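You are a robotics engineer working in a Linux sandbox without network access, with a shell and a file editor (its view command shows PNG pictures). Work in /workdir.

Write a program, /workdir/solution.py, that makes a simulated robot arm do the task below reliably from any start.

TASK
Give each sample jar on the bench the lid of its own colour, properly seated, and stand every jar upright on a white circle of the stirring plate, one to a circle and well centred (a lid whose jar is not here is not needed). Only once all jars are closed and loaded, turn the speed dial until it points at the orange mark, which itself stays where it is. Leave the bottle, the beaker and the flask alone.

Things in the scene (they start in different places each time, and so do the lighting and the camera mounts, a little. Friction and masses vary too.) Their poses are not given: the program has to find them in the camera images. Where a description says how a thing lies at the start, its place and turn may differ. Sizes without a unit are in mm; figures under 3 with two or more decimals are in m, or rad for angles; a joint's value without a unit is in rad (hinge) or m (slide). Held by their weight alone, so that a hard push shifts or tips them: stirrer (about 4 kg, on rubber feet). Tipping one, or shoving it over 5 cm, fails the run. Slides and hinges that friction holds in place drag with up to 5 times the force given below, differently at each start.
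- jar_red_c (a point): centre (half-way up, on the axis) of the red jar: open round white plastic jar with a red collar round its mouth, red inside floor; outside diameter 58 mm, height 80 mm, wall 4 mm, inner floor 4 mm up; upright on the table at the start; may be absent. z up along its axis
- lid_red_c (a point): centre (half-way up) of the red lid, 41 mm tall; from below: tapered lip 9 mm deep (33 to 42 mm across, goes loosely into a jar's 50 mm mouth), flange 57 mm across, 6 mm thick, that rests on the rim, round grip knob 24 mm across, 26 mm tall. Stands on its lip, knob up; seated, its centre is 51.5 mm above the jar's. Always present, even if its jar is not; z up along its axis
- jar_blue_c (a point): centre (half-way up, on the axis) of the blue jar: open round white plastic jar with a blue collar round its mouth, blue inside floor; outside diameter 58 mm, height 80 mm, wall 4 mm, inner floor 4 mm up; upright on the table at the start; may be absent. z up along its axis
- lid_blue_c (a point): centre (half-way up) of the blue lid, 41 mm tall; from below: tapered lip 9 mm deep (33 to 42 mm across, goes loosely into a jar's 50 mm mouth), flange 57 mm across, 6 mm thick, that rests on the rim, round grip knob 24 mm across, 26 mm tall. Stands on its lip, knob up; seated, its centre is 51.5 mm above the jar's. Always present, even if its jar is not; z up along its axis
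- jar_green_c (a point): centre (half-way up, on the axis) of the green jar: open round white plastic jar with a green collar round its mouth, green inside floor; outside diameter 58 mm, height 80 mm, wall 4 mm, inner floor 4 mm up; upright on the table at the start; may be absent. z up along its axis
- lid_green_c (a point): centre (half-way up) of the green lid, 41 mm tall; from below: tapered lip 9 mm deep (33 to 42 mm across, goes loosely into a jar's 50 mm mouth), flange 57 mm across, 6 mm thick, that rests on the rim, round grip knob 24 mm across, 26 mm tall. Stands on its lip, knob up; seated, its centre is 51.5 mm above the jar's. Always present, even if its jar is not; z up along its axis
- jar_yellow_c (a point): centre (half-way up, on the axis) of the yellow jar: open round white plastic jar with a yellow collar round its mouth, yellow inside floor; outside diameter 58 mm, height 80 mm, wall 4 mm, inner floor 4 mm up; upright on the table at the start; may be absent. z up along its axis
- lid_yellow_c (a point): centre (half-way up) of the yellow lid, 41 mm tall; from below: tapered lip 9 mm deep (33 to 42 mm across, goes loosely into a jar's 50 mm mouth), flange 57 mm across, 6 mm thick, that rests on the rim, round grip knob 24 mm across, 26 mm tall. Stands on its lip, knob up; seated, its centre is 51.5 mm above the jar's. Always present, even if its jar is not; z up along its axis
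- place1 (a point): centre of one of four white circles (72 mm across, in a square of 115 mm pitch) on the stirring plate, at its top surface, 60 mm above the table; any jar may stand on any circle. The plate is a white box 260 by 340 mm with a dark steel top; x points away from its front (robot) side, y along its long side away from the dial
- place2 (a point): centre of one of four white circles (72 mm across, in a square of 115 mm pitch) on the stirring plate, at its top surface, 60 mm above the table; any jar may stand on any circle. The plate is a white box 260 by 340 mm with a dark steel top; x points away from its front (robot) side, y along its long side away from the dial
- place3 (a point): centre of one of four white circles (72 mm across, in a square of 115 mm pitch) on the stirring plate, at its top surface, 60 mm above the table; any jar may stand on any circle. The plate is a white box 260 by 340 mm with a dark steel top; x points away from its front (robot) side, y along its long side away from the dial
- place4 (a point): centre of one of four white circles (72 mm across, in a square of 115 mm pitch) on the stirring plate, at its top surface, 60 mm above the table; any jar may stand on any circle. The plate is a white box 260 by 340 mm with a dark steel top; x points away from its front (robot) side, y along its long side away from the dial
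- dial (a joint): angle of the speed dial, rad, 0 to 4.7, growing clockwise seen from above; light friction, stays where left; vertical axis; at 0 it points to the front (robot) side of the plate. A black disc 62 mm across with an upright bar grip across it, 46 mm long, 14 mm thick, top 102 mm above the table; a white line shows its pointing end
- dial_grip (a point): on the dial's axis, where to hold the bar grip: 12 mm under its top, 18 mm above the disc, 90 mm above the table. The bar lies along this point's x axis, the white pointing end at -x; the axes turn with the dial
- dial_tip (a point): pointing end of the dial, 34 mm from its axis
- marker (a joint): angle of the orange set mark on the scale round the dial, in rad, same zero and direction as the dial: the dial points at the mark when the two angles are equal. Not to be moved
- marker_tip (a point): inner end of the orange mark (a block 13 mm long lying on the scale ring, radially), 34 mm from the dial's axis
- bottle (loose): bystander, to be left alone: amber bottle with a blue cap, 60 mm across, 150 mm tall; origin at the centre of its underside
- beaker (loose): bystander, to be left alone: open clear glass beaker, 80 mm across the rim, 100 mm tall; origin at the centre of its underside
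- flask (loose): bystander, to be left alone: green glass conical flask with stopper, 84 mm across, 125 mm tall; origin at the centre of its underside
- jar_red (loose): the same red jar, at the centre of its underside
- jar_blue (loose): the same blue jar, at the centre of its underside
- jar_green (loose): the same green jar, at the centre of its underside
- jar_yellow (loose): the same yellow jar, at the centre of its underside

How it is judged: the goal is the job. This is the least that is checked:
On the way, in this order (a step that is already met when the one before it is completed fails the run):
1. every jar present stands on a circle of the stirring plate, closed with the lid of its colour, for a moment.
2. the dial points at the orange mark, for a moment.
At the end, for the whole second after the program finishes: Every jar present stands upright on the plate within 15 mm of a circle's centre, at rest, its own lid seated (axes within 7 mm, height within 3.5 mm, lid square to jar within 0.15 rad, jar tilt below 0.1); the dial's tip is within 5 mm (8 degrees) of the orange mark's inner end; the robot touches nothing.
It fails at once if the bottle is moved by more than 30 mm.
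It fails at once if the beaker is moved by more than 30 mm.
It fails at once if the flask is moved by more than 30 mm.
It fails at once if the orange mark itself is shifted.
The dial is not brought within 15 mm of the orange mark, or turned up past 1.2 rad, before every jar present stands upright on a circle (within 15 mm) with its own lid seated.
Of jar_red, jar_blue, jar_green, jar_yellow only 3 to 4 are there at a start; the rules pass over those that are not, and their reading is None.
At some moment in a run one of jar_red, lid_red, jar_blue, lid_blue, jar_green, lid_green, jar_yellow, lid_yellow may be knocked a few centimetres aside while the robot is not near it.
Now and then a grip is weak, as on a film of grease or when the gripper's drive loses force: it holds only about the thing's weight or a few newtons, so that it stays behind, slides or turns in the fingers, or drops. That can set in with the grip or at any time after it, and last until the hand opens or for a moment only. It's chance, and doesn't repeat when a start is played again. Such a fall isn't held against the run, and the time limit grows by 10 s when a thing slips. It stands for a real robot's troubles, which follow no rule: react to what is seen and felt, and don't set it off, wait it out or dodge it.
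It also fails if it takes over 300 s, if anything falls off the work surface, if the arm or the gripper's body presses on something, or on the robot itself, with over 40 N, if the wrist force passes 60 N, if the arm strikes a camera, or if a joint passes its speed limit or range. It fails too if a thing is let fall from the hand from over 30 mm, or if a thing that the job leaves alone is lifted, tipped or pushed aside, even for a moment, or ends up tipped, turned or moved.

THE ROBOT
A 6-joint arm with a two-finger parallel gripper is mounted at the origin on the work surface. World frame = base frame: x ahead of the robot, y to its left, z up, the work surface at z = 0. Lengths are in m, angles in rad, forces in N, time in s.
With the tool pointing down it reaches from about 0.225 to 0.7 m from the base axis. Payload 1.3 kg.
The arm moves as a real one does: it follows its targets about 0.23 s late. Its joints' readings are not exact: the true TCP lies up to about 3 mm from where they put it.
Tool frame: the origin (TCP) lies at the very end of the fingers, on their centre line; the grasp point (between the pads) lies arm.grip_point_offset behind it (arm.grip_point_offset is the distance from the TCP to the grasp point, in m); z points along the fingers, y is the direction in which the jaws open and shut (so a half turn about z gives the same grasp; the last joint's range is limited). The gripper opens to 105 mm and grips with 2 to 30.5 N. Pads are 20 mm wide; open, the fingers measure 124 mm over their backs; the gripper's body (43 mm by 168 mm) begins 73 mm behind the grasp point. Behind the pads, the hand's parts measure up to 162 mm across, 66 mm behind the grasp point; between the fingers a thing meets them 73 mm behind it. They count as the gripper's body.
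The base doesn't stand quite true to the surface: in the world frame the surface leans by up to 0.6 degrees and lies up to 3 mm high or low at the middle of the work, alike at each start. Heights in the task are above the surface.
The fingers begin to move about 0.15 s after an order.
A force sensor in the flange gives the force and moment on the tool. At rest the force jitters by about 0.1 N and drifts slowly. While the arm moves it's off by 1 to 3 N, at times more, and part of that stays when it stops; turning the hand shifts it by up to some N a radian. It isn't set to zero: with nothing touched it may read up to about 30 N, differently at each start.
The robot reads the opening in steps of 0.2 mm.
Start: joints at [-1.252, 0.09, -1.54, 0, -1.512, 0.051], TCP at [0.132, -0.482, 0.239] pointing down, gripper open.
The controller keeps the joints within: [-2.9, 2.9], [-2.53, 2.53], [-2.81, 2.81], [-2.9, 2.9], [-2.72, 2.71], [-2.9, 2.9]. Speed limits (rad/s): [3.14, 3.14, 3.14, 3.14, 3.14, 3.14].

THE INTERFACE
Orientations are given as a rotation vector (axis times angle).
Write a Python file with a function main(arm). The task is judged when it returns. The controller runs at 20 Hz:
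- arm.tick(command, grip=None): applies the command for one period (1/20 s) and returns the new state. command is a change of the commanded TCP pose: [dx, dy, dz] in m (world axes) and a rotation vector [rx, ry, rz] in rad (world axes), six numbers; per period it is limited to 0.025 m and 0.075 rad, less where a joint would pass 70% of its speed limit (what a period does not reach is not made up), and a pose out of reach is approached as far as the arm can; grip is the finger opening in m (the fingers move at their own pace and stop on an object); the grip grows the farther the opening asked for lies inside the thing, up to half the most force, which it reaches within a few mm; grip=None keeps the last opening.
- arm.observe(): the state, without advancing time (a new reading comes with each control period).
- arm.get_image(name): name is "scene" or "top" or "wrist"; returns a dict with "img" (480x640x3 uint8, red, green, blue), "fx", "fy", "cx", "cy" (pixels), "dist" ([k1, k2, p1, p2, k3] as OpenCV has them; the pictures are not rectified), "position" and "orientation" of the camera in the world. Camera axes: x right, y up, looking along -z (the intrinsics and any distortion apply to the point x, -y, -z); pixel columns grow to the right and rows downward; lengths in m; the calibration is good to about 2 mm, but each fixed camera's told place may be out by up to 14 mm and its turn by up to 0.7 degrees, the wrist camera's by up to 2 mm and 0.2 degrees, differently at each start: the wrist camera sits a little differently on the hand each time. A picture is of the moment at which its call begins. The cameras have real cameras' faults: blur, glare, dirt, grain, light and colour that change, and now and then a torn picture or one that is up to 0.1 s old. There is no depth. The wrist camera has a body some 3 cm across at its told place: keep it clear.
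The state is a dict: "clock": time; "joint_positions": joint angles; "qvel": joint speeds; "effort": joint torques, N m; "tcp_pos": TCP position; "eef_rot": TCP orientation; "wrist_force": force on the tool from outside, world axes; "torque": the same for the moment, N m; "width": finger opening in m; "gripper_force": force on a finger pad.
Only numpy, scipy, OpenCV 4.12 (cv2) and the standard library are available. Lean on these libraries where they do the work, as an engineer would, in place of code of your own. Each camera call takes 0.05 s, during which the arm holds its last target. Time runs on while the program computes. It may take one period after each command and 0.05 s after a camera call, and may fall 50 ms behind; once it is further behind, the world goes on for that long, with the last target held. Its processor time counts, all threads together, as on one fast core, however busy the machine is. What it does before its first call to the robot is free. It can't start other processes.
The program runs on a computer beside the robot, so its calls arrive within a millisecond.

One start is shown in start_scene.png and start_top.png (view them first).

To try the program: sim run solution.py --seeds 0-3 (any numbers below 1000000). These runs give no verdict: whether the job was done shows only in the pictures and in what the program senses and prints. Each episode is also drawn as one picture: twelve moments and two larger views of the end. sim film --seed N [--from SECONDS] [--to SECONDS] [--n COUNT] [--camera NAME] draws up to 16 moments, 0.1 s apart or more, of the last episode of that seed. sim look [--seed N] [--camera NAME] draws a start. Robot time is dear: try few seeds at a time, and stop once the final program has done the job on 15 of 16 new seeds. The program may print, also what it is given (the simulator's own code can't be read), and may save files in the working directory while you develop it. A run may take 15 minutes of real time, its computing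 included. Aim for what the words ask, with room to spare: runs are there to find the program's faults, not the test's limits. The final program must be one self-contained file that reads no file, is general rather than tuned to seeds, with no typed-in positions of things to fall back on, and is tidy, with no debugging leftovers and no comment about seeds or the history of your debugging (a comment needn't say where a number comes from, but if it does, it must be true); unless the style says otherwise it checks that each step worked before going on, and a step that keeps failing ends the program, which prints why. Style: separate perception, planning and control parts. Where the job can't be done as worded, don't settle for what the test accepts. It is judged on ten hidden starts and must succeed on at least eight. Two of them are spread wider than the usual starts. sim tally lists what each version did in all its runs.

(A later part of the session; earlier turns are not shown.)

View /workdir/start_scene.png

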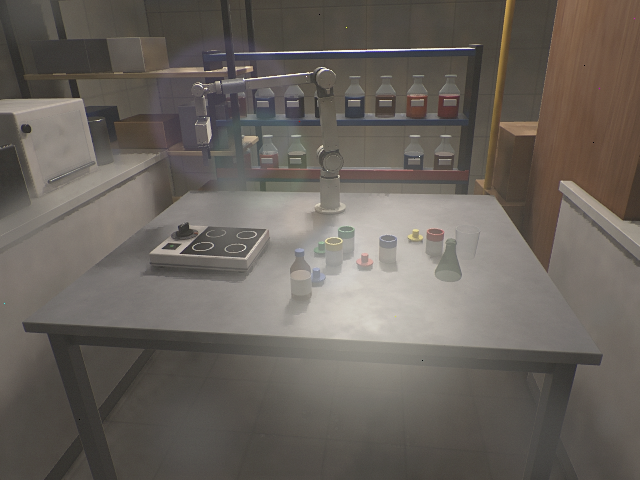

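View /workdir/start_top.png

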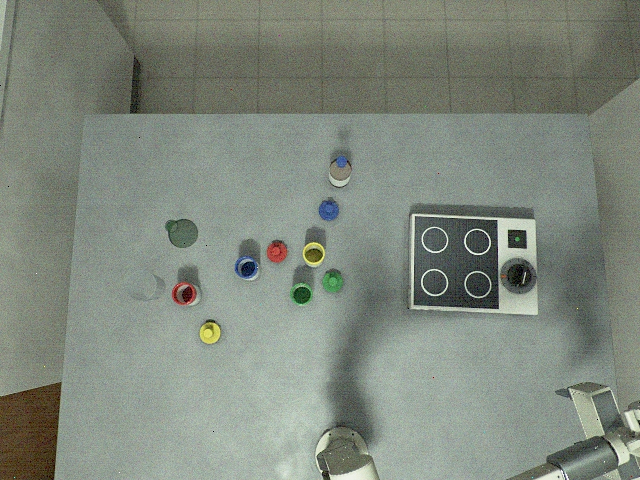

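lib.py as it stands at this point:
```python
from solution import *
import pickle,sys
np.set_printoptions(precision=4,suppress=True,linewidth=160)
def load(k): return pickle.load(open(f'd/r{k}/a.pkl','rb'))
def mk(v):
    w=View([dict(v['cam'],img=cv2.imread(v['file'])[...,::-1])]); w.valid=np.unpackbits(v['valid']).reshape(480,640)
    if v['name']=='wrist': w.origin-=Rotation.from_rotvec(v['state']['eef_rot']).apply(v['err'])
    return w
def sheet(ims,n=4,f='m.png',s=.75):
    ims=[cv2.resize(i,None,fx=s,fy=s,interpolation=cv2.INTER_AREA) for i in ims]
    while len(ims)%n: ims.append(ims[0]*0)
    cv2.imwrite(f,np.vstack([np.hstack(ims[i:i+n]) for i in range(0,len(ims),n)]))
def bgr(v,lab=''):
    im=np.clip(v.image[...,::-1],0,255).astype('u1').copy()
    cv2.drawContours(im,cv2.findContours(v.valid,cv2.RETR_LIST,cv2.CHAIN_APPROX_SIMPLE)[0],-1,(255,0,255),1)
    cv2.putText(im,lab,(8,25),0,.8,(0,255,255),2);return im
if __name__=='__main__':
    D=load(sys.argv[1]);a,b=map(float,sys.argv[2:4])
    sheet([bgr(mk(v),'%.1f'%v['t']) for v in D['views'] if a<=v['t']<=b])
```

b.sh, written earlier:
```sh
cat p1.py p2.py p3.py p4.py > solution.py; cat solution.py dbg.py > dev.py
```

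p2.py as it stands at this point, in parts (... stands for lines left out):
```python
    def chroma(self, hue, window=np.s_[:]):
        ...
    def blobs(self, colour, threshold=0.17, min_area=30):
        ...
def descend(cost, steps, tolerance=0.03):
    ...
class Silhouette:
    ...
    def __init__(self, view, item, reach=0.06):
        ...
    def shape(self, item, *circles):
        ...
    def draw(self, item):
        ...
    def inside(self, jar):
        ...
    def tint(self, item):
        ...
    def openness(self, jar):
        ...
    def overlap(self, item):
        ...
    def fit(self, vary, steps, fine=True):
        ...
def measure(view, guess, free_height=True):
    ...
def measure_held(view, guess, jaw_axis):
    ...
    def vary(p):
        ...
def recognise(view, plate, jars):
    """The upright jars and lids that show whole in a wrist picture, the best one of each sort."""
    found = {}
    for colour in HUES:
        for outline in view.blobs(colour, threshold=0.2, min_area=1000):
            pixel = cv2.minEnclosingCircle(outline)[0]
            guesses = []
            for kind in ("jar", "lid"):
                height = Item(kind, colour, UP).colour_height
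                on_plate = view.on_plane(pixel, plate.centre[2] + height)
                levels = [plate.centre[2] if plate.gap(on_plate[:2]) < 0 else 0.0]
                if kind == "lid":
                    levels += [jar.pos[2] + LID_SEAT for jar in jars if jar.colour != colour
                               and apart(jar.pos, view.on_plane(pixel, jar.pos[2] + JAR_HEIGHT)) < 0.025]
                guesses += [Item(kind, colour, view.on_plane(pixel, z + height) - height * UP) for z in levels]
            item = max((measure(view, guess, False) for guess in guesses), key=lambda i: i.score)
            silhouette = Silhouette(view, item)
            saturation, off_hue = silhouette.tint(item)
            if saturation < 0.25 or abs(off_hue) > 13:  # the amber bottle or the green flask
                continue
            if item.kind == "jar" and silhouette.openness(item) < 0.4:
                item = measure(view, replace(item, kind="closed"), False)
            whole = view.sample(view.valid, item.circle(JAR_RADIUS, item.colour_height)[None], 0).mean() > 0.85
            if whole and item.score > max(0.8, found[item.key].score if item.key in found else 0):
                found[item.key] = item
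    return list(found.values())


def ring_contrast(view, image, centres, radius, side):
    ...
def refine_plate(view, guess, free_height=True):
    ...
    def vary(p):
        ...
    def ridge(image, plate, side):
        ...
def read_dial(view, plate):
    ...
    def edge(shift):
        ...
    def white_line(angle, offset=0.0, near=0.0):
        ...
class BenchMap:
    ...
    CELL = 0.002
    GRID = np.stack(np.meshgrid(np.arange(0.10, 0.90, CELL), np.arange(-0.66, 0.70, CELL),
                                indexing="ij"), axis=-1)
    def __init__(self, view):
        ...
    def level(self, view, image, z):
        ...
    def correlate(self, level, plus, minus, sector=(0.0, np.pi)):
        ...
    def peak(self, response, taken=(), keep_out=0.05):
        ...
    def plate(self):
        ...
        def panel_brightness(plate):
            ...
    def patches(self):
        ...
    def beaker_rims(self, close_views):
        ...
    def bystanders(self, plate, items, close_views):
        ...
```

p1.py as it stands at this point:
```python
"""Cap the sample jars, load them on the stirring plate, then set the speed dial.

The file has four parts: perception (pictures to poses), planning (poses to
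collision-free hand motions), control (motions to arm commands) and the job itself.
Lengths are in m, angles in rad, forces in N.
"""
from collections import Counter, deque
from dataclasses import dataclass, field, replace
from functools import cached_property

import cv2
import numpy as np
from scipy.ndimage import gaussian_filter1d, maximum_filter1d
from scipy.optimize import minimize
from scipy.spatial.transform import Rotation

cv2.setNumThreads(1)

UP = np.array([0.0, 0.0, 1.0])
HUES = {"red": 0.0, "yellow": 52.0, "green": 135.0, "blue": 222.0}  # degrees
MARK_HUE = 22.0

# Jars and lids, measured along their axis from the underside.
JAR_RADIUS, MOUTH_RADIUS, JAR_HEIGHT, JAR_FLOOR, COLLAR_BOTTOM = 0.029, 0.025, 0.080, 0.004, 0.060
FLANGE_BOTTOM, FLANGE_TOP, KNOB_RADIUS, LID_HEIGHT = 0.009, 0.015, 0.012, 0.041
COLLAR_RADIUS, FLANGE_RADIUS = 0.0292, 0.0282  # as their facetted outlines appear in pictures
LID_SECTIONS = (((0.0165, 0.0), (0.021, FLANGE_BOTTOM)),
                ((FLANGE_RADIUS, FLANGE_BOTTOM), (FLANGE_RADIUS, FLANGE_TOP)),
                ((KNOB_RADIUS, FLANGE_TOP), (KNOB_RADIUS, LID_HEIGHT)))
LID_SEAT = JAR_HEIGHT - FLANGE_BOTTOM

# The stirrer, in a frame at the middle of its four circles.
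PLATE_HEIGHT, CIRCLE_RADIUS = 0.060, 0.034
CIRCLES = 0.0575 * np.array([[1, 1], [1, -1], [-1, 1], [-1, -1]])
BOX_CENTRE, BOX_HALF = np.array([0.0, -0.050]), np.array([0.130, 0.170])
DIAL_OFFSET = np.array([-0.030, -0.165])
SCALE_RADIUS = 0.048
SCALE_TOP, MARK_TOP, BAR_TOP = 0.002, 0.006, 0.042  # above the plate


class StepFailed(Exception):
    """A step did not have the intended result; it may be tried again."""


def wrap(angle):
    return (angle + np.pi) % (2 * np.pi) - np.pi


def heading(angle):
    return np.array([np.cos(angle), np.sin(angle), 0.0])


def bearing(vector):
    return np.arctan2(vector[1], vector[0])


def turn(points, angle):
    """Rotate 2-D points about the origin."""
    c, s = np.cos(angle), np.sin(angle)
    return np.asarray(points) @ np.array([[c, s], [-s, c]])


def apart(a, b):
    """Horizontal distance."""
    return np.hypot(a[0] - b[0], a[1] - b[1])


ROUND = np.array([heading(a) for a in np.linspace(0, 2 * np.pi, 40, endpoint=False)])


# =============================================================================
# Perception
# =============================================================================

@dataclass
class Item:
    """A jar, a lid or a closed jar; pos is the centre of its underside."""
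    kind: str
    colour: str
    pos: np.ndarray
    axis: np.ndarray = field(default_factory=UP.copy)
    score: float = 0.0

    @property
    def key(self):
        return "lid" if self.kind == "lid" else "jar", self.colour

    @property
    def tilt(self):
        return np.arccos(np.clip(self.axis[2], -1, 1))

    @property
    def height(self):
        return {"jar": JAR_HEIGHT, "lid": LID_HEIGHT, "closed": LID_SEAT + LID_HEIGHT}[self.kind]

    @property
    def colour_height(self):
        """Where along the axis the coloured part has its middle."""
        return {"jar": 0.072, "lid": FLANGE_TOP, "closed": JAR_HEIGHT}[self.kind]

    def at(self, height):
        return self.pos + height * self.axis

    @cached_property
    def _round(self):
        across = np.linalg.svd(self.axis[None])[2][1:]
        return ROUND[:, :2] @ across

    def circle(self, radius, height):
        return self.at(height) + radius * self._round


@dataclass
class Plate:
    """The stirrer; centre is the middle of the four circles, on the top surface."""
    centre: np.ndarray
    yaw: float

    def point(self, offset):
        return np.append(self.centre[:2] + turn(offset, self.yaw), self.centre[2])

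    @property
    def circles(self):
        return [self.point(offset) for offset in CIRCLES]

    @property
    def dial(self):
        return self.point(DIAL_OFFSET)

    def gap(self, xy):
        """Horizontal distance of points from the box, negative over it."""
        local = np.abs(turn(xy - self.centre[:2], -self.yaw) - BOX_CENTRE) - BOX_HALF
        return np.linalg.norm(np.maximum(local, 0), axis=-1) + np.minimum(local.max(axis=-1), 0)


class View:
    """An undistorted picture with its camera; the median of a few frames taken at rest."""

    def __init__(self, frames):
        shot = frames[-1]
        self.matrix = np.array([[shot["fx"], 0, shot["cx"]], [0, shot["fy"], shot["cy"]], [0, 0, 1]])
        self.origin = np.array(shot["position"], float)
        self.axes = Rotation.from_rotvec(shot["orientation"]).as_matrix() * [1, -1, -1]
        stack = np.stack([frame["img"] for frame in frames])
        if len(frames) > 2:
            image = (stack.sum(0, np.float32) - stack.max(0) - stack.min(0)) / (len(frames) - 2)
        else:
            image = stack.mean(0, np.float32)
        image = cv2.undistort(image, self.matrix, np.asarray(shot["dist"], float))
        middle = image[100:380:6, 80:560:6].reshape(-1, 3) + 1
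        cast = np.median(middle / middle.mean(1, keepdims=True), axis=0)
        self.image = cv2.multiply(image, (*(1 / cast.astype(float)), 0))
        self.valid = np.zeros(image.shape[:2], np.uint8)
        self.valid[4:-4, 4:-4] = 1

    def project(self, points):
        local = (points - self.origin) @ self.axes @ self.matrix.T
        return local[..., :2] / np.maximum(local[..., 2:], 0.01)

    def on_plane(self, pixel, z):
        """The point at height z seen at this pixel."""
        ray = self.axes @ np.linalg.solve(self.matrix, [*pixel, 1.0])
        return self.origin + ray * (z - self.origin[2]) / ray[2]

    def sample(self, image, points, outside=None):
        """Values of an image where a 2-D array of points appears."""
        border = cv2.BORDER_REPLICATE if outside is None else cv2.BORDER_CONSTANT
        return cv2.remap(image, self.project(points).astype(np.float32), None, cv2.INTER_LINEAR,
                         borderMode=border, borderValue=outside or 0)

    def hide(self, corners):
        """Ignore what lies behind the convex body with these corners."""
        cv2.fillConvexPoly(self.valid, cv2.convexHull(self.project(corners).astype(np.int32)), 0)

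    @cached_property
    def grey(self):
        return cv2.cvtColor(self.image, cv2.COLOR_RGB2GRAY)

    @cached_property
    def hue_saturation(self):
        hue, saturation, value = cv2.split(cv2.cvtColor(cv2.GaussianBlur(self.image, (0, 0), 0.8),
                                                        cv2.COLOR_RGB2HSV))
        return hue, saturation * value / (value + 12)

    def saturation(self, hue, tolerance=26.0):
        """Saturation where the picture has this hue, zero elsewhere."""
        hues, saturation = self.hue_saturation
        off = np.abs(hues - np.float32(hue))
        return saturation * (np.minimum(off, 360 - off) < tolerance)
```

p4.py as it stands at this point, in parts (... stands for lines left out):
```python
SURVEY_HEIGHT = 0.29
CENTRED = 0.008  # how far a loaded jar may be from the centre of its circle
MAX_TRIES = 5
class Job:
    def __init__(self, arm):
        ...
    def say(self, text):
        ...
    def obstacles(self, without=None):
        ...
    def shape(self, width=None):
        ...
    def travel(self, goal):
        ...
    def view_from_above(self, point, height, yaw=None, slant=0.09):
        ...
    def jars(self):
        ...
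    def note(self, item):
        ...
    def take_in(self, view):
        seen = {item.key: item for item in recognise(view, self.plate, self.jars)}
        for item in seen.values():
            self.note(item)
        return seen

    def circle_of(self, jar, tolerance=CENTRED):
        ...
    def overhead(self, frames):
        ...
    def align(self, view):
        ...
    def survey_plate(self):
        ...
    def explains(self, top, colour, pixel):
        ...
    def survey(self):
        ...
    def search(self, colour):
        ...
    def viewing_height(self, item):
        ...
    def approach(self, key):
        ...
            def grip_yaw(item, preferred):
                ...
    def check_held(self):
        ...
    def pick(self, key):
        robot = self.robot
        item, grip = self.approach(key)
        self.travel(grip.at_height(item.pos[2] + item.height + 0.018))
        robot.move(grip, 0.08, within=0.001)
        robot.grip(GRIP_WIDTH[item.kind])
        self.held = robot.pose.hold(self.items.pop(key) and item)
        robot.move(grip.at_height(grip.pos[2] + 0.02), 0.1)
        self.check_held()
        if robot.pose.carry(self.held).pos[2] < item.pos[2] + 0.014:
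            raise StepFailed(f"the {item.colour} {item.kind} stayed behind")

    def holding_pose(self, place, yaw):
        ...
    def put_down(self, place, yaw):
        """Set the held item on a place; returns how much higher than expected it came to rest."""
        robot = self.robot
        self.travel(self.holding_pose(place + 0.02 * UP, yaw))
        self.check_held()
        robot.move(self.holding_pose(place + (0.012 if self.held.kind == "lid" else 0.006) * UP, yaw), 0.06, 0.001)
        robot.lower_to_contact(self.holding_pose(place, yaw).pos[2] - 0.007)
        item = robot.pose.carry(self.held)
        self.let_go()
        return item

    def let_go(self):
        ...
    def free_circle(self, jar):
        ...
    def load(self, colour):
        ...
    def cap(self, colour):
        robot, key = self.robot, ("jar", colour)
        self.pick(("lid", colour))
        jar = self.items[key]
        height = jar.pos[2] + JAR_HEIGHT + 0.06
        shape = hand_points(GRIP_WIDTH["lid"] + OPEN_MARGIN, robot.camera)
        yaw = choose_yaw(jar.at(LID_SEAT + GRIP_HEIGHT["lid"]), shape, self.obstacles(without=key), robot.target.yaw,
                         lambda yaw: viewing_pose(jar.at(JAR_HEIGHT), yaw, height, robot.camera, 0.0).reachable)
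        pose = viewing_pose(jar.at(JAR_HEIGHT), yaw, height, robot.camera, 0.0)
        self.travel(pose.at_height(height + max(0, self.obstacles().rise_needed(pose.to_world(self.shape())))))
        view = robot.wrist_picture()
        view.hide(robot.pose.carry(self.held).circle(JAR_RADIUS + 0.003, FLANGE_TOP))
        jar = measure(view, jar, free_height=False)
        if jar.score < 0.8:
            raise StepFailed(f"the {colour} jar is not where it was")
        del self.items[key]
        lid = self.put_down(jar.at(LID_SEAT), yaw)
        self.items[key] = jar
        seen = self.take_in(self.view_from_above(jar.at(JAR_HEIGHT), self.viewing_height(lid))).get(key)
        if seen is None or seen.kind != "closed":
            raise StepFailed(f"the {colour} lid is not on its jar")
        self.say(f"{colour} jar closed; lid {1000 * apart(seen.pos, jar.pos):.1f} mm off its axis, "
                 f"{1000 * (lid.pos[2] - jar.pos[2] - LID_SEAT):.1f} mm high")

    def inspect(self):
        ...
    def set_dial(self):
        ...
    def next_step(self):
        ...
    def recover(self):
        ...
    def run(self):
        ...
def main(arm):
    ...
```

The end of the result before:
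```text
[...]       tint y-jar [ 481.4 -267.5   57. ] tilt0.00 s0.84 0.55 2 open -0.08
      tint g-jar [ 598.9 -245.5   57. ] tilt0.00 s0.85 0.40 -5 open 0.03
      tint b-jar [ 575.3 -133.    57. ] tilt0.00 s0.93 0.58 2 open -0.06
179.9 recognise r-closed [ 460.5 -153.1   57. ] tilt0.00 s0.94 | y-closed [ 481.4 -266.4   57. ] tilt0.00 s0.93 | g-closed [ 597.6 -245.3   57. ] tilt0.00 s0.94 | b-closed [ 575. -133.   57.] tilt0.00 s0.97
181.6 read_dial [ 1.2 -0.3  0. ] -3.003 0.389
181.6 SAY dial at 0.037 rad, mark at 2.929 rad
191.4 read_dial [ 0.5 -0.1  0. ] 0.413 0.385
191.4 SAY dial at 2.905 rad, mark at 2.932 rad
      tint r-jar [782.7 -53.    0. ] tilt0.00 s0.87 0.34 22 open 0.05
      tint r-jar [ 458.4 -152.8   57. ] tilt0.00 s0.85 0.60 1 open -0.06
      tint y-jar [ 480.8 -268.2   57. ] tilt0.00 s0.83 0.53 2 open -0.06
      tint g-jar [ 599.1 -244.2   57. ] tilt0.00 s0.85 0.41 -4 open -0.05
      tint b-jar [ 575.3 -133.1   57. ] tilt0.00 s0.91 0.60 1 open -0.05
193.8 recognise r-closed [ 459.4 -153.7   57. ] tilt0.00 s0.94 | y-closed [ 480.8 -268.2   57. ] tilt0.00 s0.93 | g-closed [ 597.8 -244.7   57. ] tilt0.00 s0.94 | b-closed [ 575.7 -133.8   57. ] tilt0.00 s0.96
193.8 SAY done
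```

```bash
cd /workdir; python3 lib.py 2 93 146; cat > lg.py <<'E'
from lib import *
D=load(sys.argv[1]);a,b=map(float,sys.argv[2:4]);st=int(sys.argv[4]) if len(sys.argv)>4 else 1
for s in [s for s in D['log'] if a<=s['clock']<=b][::st]:
    print('%.2f'%s['clock'],np.round(s['tcp_pos']*1000,1),np.round(s['wrist_force'],1),'w%.1f/%.0f'%(s['width']*1000,s['grip']*1000),'g%.1f'%s['gripper_force'],'j6 %.2f'%s['joint_positions'][5])
E
python3 lg.py 2 95.5 98 ; echo; python3 lg.py 2 28 33 2; echo;python3 lg.py 2 183 190 4
```

View /workdir/m.png

View /workdir/pics/film_4_1.png

```text
95.54 [629.1 143.7  58.3] [  4.3 -12.6  -7.5] w41.9/42 g0.0 j6 0.54
95.59 [629.2 143.6  58.1] [  4.6 -12.8  -7.7] w41.9/42 g0.0 j6 0.54
95.64 [629.2 143.7  57.7] [  4.8 -12.7  -7.5] w41.9/42 g0.0 j6 0.54
95.69 [629.2 143.7  57. ] [  5.3 -12.1  -8.1] w41.9/42 g0.0 j6 0.54
95.74 [629.2 143.7  55.9] [  5.3 -12.2  -7.9] w41.9/42 g0.0 j6 0.54
95.79 [629.2 143.7  54.2] [  4.3 -12.   -7.4] w41.9/42 g0.0 j6 0.54
95.84 [629.2 143.7  51.9] [  5.7 -12.5  -7.6] w41.9/42 g0.0 j6 0.54
95.89 [629.2 143.7  49.1] [  5.3 -12.3  -7.1] w41.9/42 g0.0 j6 0.54
95.94 [629.1 143.6  45.9] [  5.5 -12.2  -7.5] w41.9/42 g0.0 j6 0.54
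95.99 [629.  143.6  42.4] [  5.  -12.   -7.7] w41.9/42 g0.0 j6 0.54
96.04 [628.9 143.6  38.8] [  5.1 -12.2  -7.6] w41.9/42 g0.0 j6 0.54
96.09 [628.8 143.6  35.3] [  5.5 -11.6  -7.8] w41.9/42 g0.0 j6 0.54
96.14 [628.7 143.5  31.9] [  5.4 -11.5  -7.5] w41.9/42 g0.0 j6 0.54
96.19 [628.7 143.5  29.1] [  4.6 -11.2  -7.3] w41.9/42 g0.0 j6 0.54
96.24 [628.6 143.5  26.8] [  5.4 -12.4  -7.1] w41.9/42 g0.0 j6 0.54
96.29 [628.7 143.5  25.1] [  4.7 -11.5  -7.9] w41.9/42 g0.0 j6 0.54
96.34 [628.7 143.5  23.9] [  4.8 -11.7  -7.3] w41.9/42 g0.0 j6 0.54
96.39 [628.8 143.5  23.2] [  4.5 -10.9  -7.3] w41.9/42 g0.0 j6 0.54
96.44 [628.9 143.6  22.7] [  5.6 -11.3  -7.2] w41.9/42 g0.0 j6 0.54
96.49 [628.9 143.6  22.4] [  5.4 -11.6  -7.1] w41.9/42 g0.0 j6 0.54
96.54 [629.  143.6  22.3] [  5.5 -11.3  -7.1] w41.9/4 g0.0 j6 0.54
96.59 [629.  143.6  22.1] [  5.  -11.5  -7. ] w41.9/4 g0.0 j6 0.54
96.64 [629.  143.6  22. ] [  4.9 -11.3  -7. ] w41.9/4 g0.0 j6 0.54
96.69 [629.  143.6  21.9] [  4.9 -11.5  -7. ] w37.1/4 g0.0 j6 0.54
96.74 [629.  143.6  21.9] [  5.  -11.3  -6.9] w27.9/4 g0.0 j6 0.54
96.79 [629.  143.6  21.9] [  5.  -11.5  -6.6] w23.6/4 g15.3 j6 0.54
96.84 [629.  143.6  21.9] [  5.  -11.6  -6.6] w23.6/4 g15.2 j6 0.54
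96.89 [629.  143.6  21.8] [  4.9 -11.4  -6.6] w23.6/4 g15.2 j6 0.54
96.94 [629.  143.6  21.9] [  4.9 -11.4  -6.6] w23.6/4 g15.2 j6 0.54
96.99 [629.  143.6  21.8] [  5.  -11.3  -6.7] w23.8/4 g5.7 j6 0.54
97.04 [629.  143.6  21.8] [  5.1 -11.3  -6.7] w23.8/4 g4.0 j6 0.54
97.09 [629.  143.6  21.8] [  4.9 -11.4  -6.9] w23.8/4 g3.8 j6 0.54
97.14 [629.  143.6  21.9] [  5.  -11.6  -6.7] w23.8/4 g3.8 j6 0.54
97.19 [629.  143.6  21.8] [  5.1 -11.5  -6.5] w23.8/4 g3.8 j6 0.54
97.24 [628.8 143.6  21.8] [  5.5 -11.3  -6.9] w23.8/4 g3.8 j6 0.54
97.29 [628.1 143.4  21.9] [  5.1 -11.5  -8.1] w23.8/4 g3.8 j6 0.54
97.34 [627.1 143.1  21.9] [  5.6 -10.5  -7.7] w23.8/4 g3.8 j6 0.54
97.39 [626.  142.8  22.6] [  6.1 -11.1  -8.4] w23.8/4 g3.8 j6 0.54
97.44 [625.5 142.7  24.7] [  5.  -11.6  -8.6] w23.8/4 g3.8 j6 0.54
97.49 [625.7 142.7  27.7] [  5.7 -11.7  -8.2] w23.8/4 g3.8 j6 0.54
97.54 [626.5 142.9  31.2] [  4.4 -11.5  -7.8] w23.8/4 g3.8 j6 0.54
97.59 [627.3 143.1  34.3] [  4.5 -12.   -8.2] w23.6/4 g3.8 j6 0.54
97.64 [627.9 143.3  36.7] [  6.2 -12.5  -8.6] w23.2/4 g3.8 j6 0.54
97.69 [628.4 143.4  38.7] [  3.5 -12.4  -0. ] w17.8/4 g5.6 j6 0.54
97.74 [629.1 143.6  40.4] [  4.6 -12.1  -7.9] w8.8/4 g0.0 j6 0.54
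97.79 [628.9 143.5  40.7] [  4.5 -12.1  -8.1] w5.8/4 g0.0 j6 0.54
97.84 [628.8 143.6  40.8] [  4.9 -12.2  -7.9] w4.7/4 g0.0 j6 0.54
97.89 [628.8 143.5  40.8] [  5.  -12.   -8.3] w4.1/4 g0.0 j6 0.54
97.94 [628.8 143.5  40.8] [  4.9 -12.2  -8. ] w4.1/4 g0.0 j6 0.54
97.99 [628.8 143.5  40.8] [  5.  -12.1  -8. ] w4.0/4 g0.0 j6 0.54

28.04 [ 481.5 -264.8  116.6] [  5.9 -11.7  -8.5] w58.3/38 g15.2 j6 -0.16
28.14 [ 481.1 -265.1  116.5] [  6.1 -11.9  -8.6] w58.3/38 g15.2 j6 -0.16
28.39 [ 480.7 -265.5  116.4] [  6.4 -12.3  -8.7] w58.3/38 g15.2 j6 -0.16
28.49 [ 480.7 -265.6  116.4] [  6.1 -12.4  -8.6] w58.3/38 g15.2 j6 -0.16
28.59 [ 480.7 -265.7  116.2] [  6.1 -12.   -8.7] w58.3/38 g15.2 j6 -0.16
28.69 [ 480.9 -265.8  115.6] [  5.5 -11.8  -9.1] w58.3/38 g15.2 j6 -0.16
28.79 [ 481.2 -266.   114.4] [  5.9 -12.1  -8.2] w58.3/38 g15.2 j6 -0.16
28.89 [ 481.5 -266.1  112. ] [  5.5 -11.5  -8.1] w58.3/38 g15.2 j6 -0.16
28.99 [ 481.2 -265.9  108.2] [  5.4 -11.5  -7.6] w58.3/38 g15.2 j6 -0.16
29.09 [ 481.  -265.8  105.4] [  5.6 -11.5  -8.8] w58.3/38 g15.2 j6 -0.16
29.19 [ 481.  -265.8  104.1] [  5.5 -11.8  -8.7] w58.3/38 g15.2 j6 -0.16
29.29 [ 481.  -265.8  103.5] [  4.7 -11.8  -8.3] w58.3/38 g15.2 j6 -0.16
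29.39 [ 481.  -265.9  103.2] [  4.9 -11.8  -8.1] w58.3/38 g15.2 j6 -0.16
29.49 [ 481.  -265.9  103.1] [  5.  -11.8  -8.1] w58.3/38 g15.2 j6 -0.16
29.59 [ 481.  -265.8  102.6] [  5.6 -12.   -8.2] w58.3/38 g15.2 j6 -0.16
29.69 [ 481.  -265.8  101.7] [  5.1 -11.8  -8.5] w58.3/38 g15.2 j6 -0.16
29.79 [ 481.  -265.8  100.7] [  4.9 -12.   -8.6] w58.3/38 g15.2 j6 -0.16
29.89 [ 480.9 -265.8   99.5] [  5.6 -12.1  -8.5] w58.3/38 g15.2 j6 -0.16
29.99 [ 480.9 -265.8   98.3] [  5.1 -11.5  -7.9] w58.3/38 g15.3 j6 -0.16
30.09 [ 481.4 -266.1   98.3] [  3.7 -11.6  -4.4] w58.3/38 g15.3 j6 -0.16
30.19 [ 481.9 -266.3   98.2] [  3.6 -11.1  -2.6] w58.3/38 g15.3 j6 -0.16
30.29 [ 481.9 -266.3   98.3] [  3.8 -11.3  -2.5] w58.3/76 g15.3 j6 -0.16
30.39 [ 481.8 -266.3   98.2] [  4.9 -11.3  -3.4] w58.3/76 g15.3 j6 -0.16
30.49 [ 480.7 -265.7   97.2] [  5.8 -11.   -8.3] w71.1/76 g0.0 j6 -0.16
30.59 [ 480.4 -265.6   97.1] [  5.6 -11.5  -7.8] w75.4/76 g0.0 j6 -0.16
30.69 [ 480.3 -265.5   97.2] [  5.5 -11.3  -7.8] w76.0/76 g0.0 j6 -0.16
30.79 [ 480.2 -265.4   97.2] [  5.5 -11.4  -7.6] w76.0/76 g0.0 j6 -0.16
30.89 [ 480.1 -265.4   97.1] [  5.7 -11.2  -7.6] w76.0/76 g0.0 j6 -0.16
30.99 [ 479.9 -265.3   97.1] [  5.9 -11.9  -7.7] w76.0/76 g0.0 j6 -0.16
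31.09 [ 479.  -264.8   97.3] [  5.5 -11.6  -8.2] w76.0/76 g0.0 j6 -0.16
31.19 [ 478.8 -264.7  101.3] [  5.7 -11.2  -8.4] w76.0/76 g0.0 j6 -0.16
31.29 [ 479.7 -265.1  111.9] [  5.8 -11.9  -8.6] w76.0/76 g0.0 j6 -0.16
31.39 [ 480.8 -265.5  125.5] [  4.8 -12.   -7.4] w76.0/76 g0.0 j6 -0.16
31.49 [ 481.4 -265.7  138.7] [  5.  -12.1  -8.5] w76.0/76 g0.0 j6 -0.16
31.59 [ 481.6 -265.8  148.4] [  4.9 -11.8  -8. ] w76.0/76 g0.0 j6 -0.16
31.69 [ 481.5 -265.8  153.9] [  4.8 -11.9  -9. ] w76.0/76 g0.0 j6 -0.16
31.79 [ 481.2 -265.6  156.3] [  4.7 -11.9  -8. ] w76.0/76 g0.0 j6 -0.16
31.89 [ 480.6 -265.3  157.7] [  5.2 -11.4  -9. ] w76.0/76 g0.0 j6 -0.16
31.99 [ 479.  -265.2  162.3] [  5.9 -12.   -8.5] w76.0/76 g0.0 j6 -0.16
32.09 [ 469.3 -265.4  168.7] [  5.7 -11.7  -8.8] w76.0/76 g0.0 j6 -0.17
32.19 [ 454.1 -266.1  178.3] [  4.4 -12.   -8.2] w76.0/76 g0.0 j6 -0.19
32.29 [ 439.5 -266.8  188.4] [  5.1 -11.9  -7.5] w76.0/76 g0.0 j6 -0.20
32.39 [ 429.5 -267.2  195.1] [  5.4 -11.7  -8.5] w76.0/76 g0.0 j6 -0.21
32.49 [ 423.6 -267.4  197.7] [  4.7 -11.2  -8.4] w76.0/76 g0.0 j6 -0.21
32.59 [ 420.6 -267.4  198.1] [  4.9 -12.3  -8.5] w76.0/76 g0.0 j6 -0.22
32.69 [ 419.2 -267.4  198.2] [  5.  -12.1  -7.4] w76.0/76 g0.0 j6 -0.22
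32.79 [ 418.5 -267.4  198.2] [  5.  -11.7  -7.8] w76.0/76 g0.0 j6 -0.22

183.04 [ 529.6 -368.2  124.6] [ 3.8 -9.6 -7.4] w36.0/36 g0.0 j6 -0.71
183.24 [ 531.3 -368.9  122.6] [ 4.4 -9.1 -6.9] w36.0/36 g0.0 j6 -0.71
183.44 [ 530.8 -368.4  110.1] [ 4.3 -9.4 -7.2] w36.0/36 g0.0 j6 -0.71
183.64 [ 529.9 -367.8   94.8] [ 5.4 -9.7 -7.1] w36.0/36 g0.0 j6 -0.71
183.84 [ 529.8 -367.7   86.6] [ 4.8 -9.8 -7.5] w36.0/36 g0.0 j6 -0.71
184.04 [ 529.9 -367.8   84.7] [  5.2 -10.1  -8.2] w36.0/0 g0.0 j6 -0.71
184.24 [ 529.9 -367.8   84.3] [ 5.  -9.4 -7.5] w22.0/0 g0.0 j6 -0.71
184.44 [ 529.9 -367.7   84.2] [ 4.  -8.9 -6.6] w13.9/0 g15.2 j6 -0.71
184.64 [ 529.8 -367.7   84.2] [ 3.9 -8.6 -6.4] w13.9/0 g15.2 j6 -0.70
184.84 [ 529.9 -367.7   84.2] [ 4.7 -8.8 -6.3] w13.9/0 g15.2 j6 -0.67
185.04 [ 529.9 -367.7   84.2] [  3.9 -10.   -6.9] w13.9/0 g15.2 j6 -0.55
185.24 [ 529.9 -367.8   84.3] [  4.2 -11.6  -7.4] w13.9/0 g15.2 j6 -0.40
185.44 [ 529.8 -367.8   84.2] [  4.6 -14.2  -7.7] w13.9/0 g15.2 j6 -0.25
185.64 [ 529.8 -367.9   84.3] [  3.7 -13.5  -6.6] w13.9/0 g15.2 j6 -0.09
185.84 [ 529.7 -368.    84.2] [  3.8 -14.7  -7.6] w13.9/0 g15.2 j6 0.07
186.04 [ 529.7 -368.    84.3] [  3.6 -15.7  -7.2] w13.9/0 g15.2 j6 0.23
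186.24 [ 529.6 -368.1   84.2] [  2.6 -16.3  -5.1] w13.9/0 g15.2 j6 0.39
186.44 [ 529.6 -368.1   84.2] [  1.3 -17.1  -5.7] w13.9/0 g15.3 j6 0.55
186.64 [ 529.5 -368.1   84.2] [ -0.1 -17.7  -4.8] w13.9/0 g15.3 j6 0.71
186.84 [ 529.5 -368.1   84.2] [ -1.7 -18.4  -4.7] w13.9/0 g15.3 j6 0.87
187.04 [ 529.4 -368.1   84.2] [ -2.2 -18.3  -3.5] w13.9/0 g15.3 j6 1.03
187.24 [ 529.3 -368.1   84.2] [ -4.8 -17.8  -4. ] w13.9/0 g15.3 j6 1.19
187.44 [ 529.3 -368.1   84.2] [ -4.5 -18.4  -3.6] w13.9/0 g15.3 j6 1.35
187.64 [ 529.2 -368.1   84.2] [ -6.3 -17.9  -3.9] w13.9/0 g15.3 j6 1.51
187.84 [ 529.1 -368.    84.2] [ -7.7 -17.9  -2.3] w13.9/0 g15.3 j6 1.67
188.04 [ 529.1 -368.    84.3] [ -7.8 -17.1  -3.4] w13.9/0 g15.3 j6 1.83
188.24 [ 529.1 -367.9   84.3] [ -9.3 -16.   -3.1] w13.9/0 g15.3 j6 1.99
188.44 [ 529.  -367.9   84.2] [ -9.5 -14.5  -2.8] w13.9/0 g15.3 j6 2.12
188.64 [ 529.  -367.8   84.3] [ -9.9 -14.6  -2.8] w13.9/0 g15.3 j6 2.17
188.84 [ 529.  -367.8   84.3] [-10.4 -14.9  -2.1] w13.9/36 g15.3 j6 2.18
189.04 [ 529.8 -367.9   83.8] [ -4.3 -16.   -7.1] w33.1/36 g0.0 j6 2.19
189.24 [ 529.8 -367.7   83.8] [ -4.6 -16.8  -7.5] w36.0/36 g0.0 j6 2.19
189.44 [ 529.8 -367.7   83.8] [ -4.6 -16.3  -7.3] w36.0/36 g0.0 j6 2.19
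189.64 [ 528.  -366.5   83.8] [ -5.2 -16.   -8.5] w36.0/36 g0.0 j6 2.19
189.84 [ 528.5 -366.8  101.4] [ -4.7 -16.7  -8.2] w36.0/36 g0.0 j6 2.19
```

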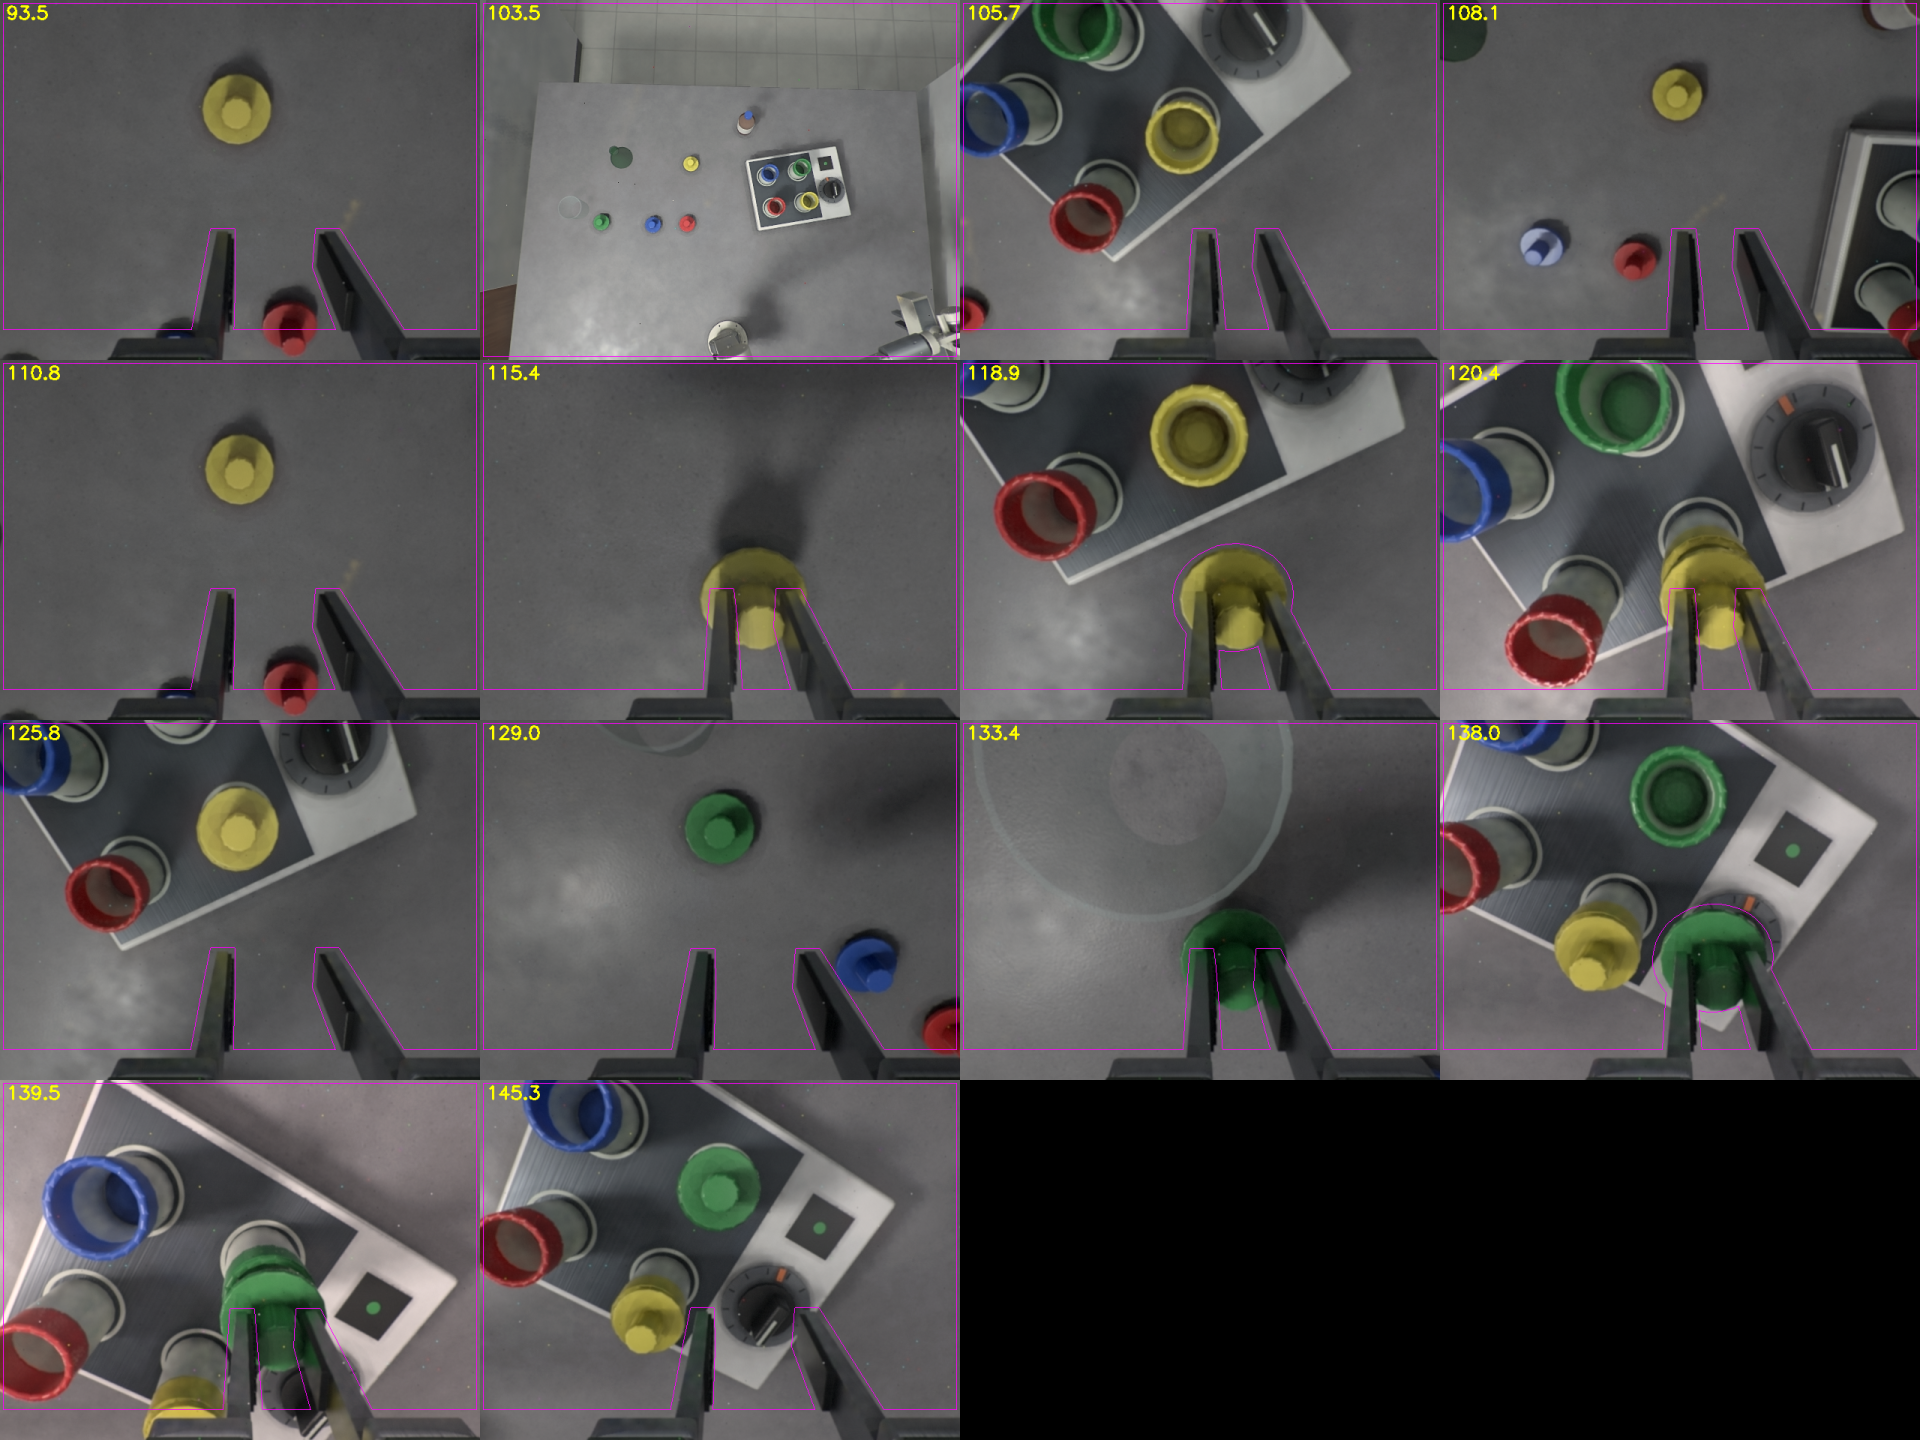

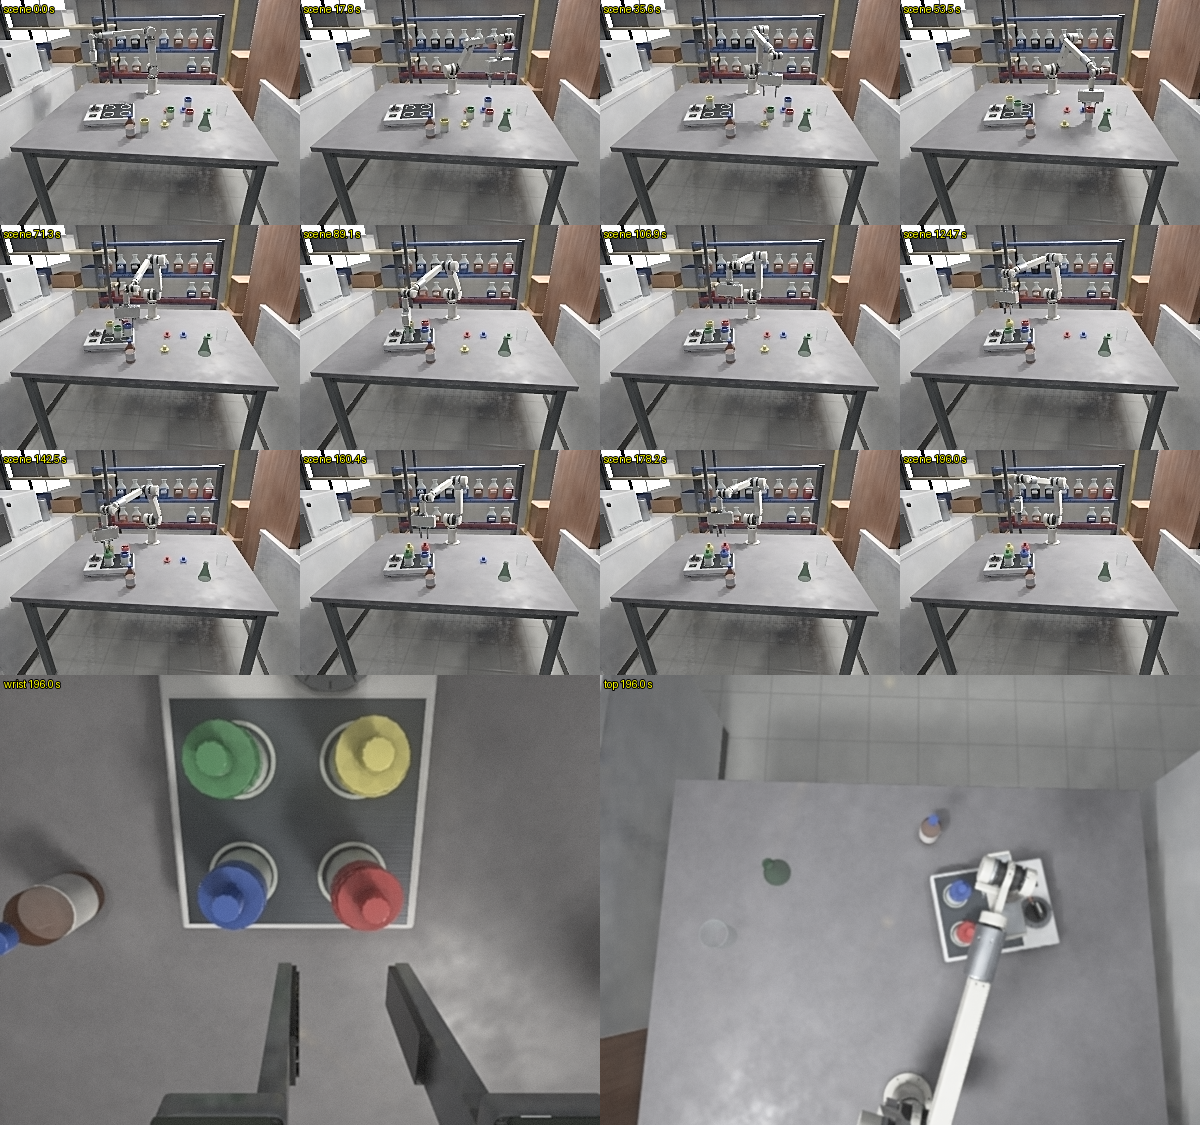

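```bash
cd /workdir; python3 - <<'E'
s=open('p2.py').read()
s=s.replace("saturation < 0.25 or abs(off_hue) > 13:","saturation < 0.21 or abs(off_hue) > (11 if colour == \"red\" else 16):").replace("openness(item) < 0.4","openness(item) < 0.3")
open('p2.py','w').write(s)
s=open('p1.py').read().replace('"green": 135.0','"green": 130.0')
open('p1.py','w').write(s)
s=open('p4.py').read()
s=s.replace('''        self.check_held()
        robot.move(self.holding_pose(place + (''','''        if self.held.kind != "lid":
            self.check_held()
        robot.move(self.holding_pose(place + (''')
s=s.replace('''        view = robot.wrist_picture()
        view.hide(robot.pose''','''        view = self.check_held()
        view.hide(robot.pose''')
s=s.replace('''        seen = {item.key: item for item in recognise(view, self.plate, self.jars)}''','''        seen = {item.key: item for item in recognise(view, self.plate, self.jars)
                if all(apart(item.pos, place) > 0.035 for place in self.bystanders.values())}''')
open('p4.py','w').write(s)
E
cat >> dbg.py <<'E'
_step=Robot.step
def _st(self,pose=None):
    if self.gripped_width:
        w=self.state['gripper_force']<11
        if w!=getattr(self,'_w',False): _J[0].say(f"   [grip {self.state['gripper_force']:.1f} N at {np.round(self.state['tcp_pos']*1000)}]")
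        self._w=w
    else: self._w=False
    _step(self,pose)
Robot.step=_st
E
sh b.sh; sim run dev.py --seeds 11; sim run dev.py --seeds 20;  sim run dev.py --seeds 16
```

```text
seed 11: ran (153.52 s, 1.07 s of it while the program computed)
  peaks (forces smoothed over 0.04 s; joint_speed as a share of its limit): {'wrist_N': 14.2, 'joint_speed': 0.5}
  printed:
      14.0 s  found jars: red, green, blue
      29.9 s  green jar loaded, 2.0 mm off centre
      44.1 s  red jar loaded, 1.6 mm off centre
      55.7 s  load green: the hand ran into something
      83.0 s  blue jar loaded, 1.1 mm off centre
     101.2 s  green jar closed; lid 0.8 mm off its axis, -4.2 mm high
     118.0 s  red jar closed; lid 0.7 mm off its axis, -2.5 mm high
     134.6 s  blue jar closed; lid 0.1 mm off its axis, -0.5 mm high
     137.9 s  dial at 0.406 rad, mark at 2.453 rad
     149.5 s  dial at 2.453 rad, mark at 2.452 rad
     151.4 s  done
    run 3 cam [-3.7639  0.5195  0.    ] by {'bottle': array([ 0.734, -0.004]), 'flask': array([0.598, 0.416]), 'beaker': array([0.396, 0.44 ])}
seed 11 drawn, picture: /workdir/pics/film_5_11.png
1 run
seed 20: ran (133.18 s, 0.98 s of it while the program computed)
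  peaks (forces smoothed over 0.04 s; joint_speed as a share of its limit): {'wrist_N': 9.53, 'joint_speed': 0.5}
  printed:
      16.3 s  found jars: red, yellow, green
      31.0 s  yellow jar loaded, 2.0 mm off centre
      46.1 s  red jar loaded, 1.9 mm off centre
      61.4 s  green jar loaded, 1.3 mm off centre
      78.2 s  yellow jar closed; lid 0.4 mm off its axis, -4.2 mm high
      96.5 s  green jar closed; lid 2.1 mm off its axis, -3.4 mm high
     113.8 s  red jar closed; lid 1.1 mm off its axis, -3.4 mm high
     117.5 s  dial at 0.148 rad, mark at 2.429 rad
     129.2 s  dial at 2.428 rad, mark at 2.423 rad
     131.2 s  done
    run 4 cam [-2.5005 -1.1048  0.    ] by {'bottle': array([ 0.762, -0.016]), 'flask': array([0.662, 0.436]), 'beaker': array([0.414, 0.492])}
seed 20 drawn, picture: /workdir/pics/film_6_20.png
1 run
seed 16: ran (201.27 s, 1.48 s of it while the program computed)
  peaks (forces smoothed over 0.04 s; joint_speed as a share of its limit): {'wrist_N': 8.69, 'joint_speed': 0.51}
  printed:
      18.9 s  found jars: red, blue, yellow, green
      33.6 s  green jar loaded, 1.6 mm off centre
      47.1 s  yellow jar loaded, 0.9 mm off centre
      60.6 s  blue jar loaded, 0.6 mm off centre
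      74.0 s  red jar loaded, 0.9 mm off centre
      79.7 s     [grip 4.8 N at [551. 235.  21.]]
      80.5 s  cap green: it slipped out of the fingers
     111.7 s  green jar closed; lid 1.3 mm off its axis, -5.5 mm high
     128.3 s  yellow jar closed; lid 1.3 mm off its axis, -4.1 mm high
     134.6 s     [grip 4.8 N at [276. 320.  25.]]
     135.3 s  cap red: it slipped out of the fingers
     165.9 s  red jar closed; lid 0.7 mm off its axis, -3.0 mm high
     182.4 s  blue jar closed; lid 0.9 mm off its axis, -2.6 mm high
     185.7 s  dial at 0.165 rad, mark at 1.980 rad
     197.3 s  dial at 1.983 rad, mark at 1.983 rad
     199.0 s  done
    run 5 cam [-3.2166 -0.9412  0.    ] by {'bottle': array([ 0.744, -0.052]), 'flask': array([0.588, 0.396]), 'beaker': array([0.392, 0.49 ])}
seed 16 drawn, picture: /workdir/pics/film_7_16.png
1 run
```

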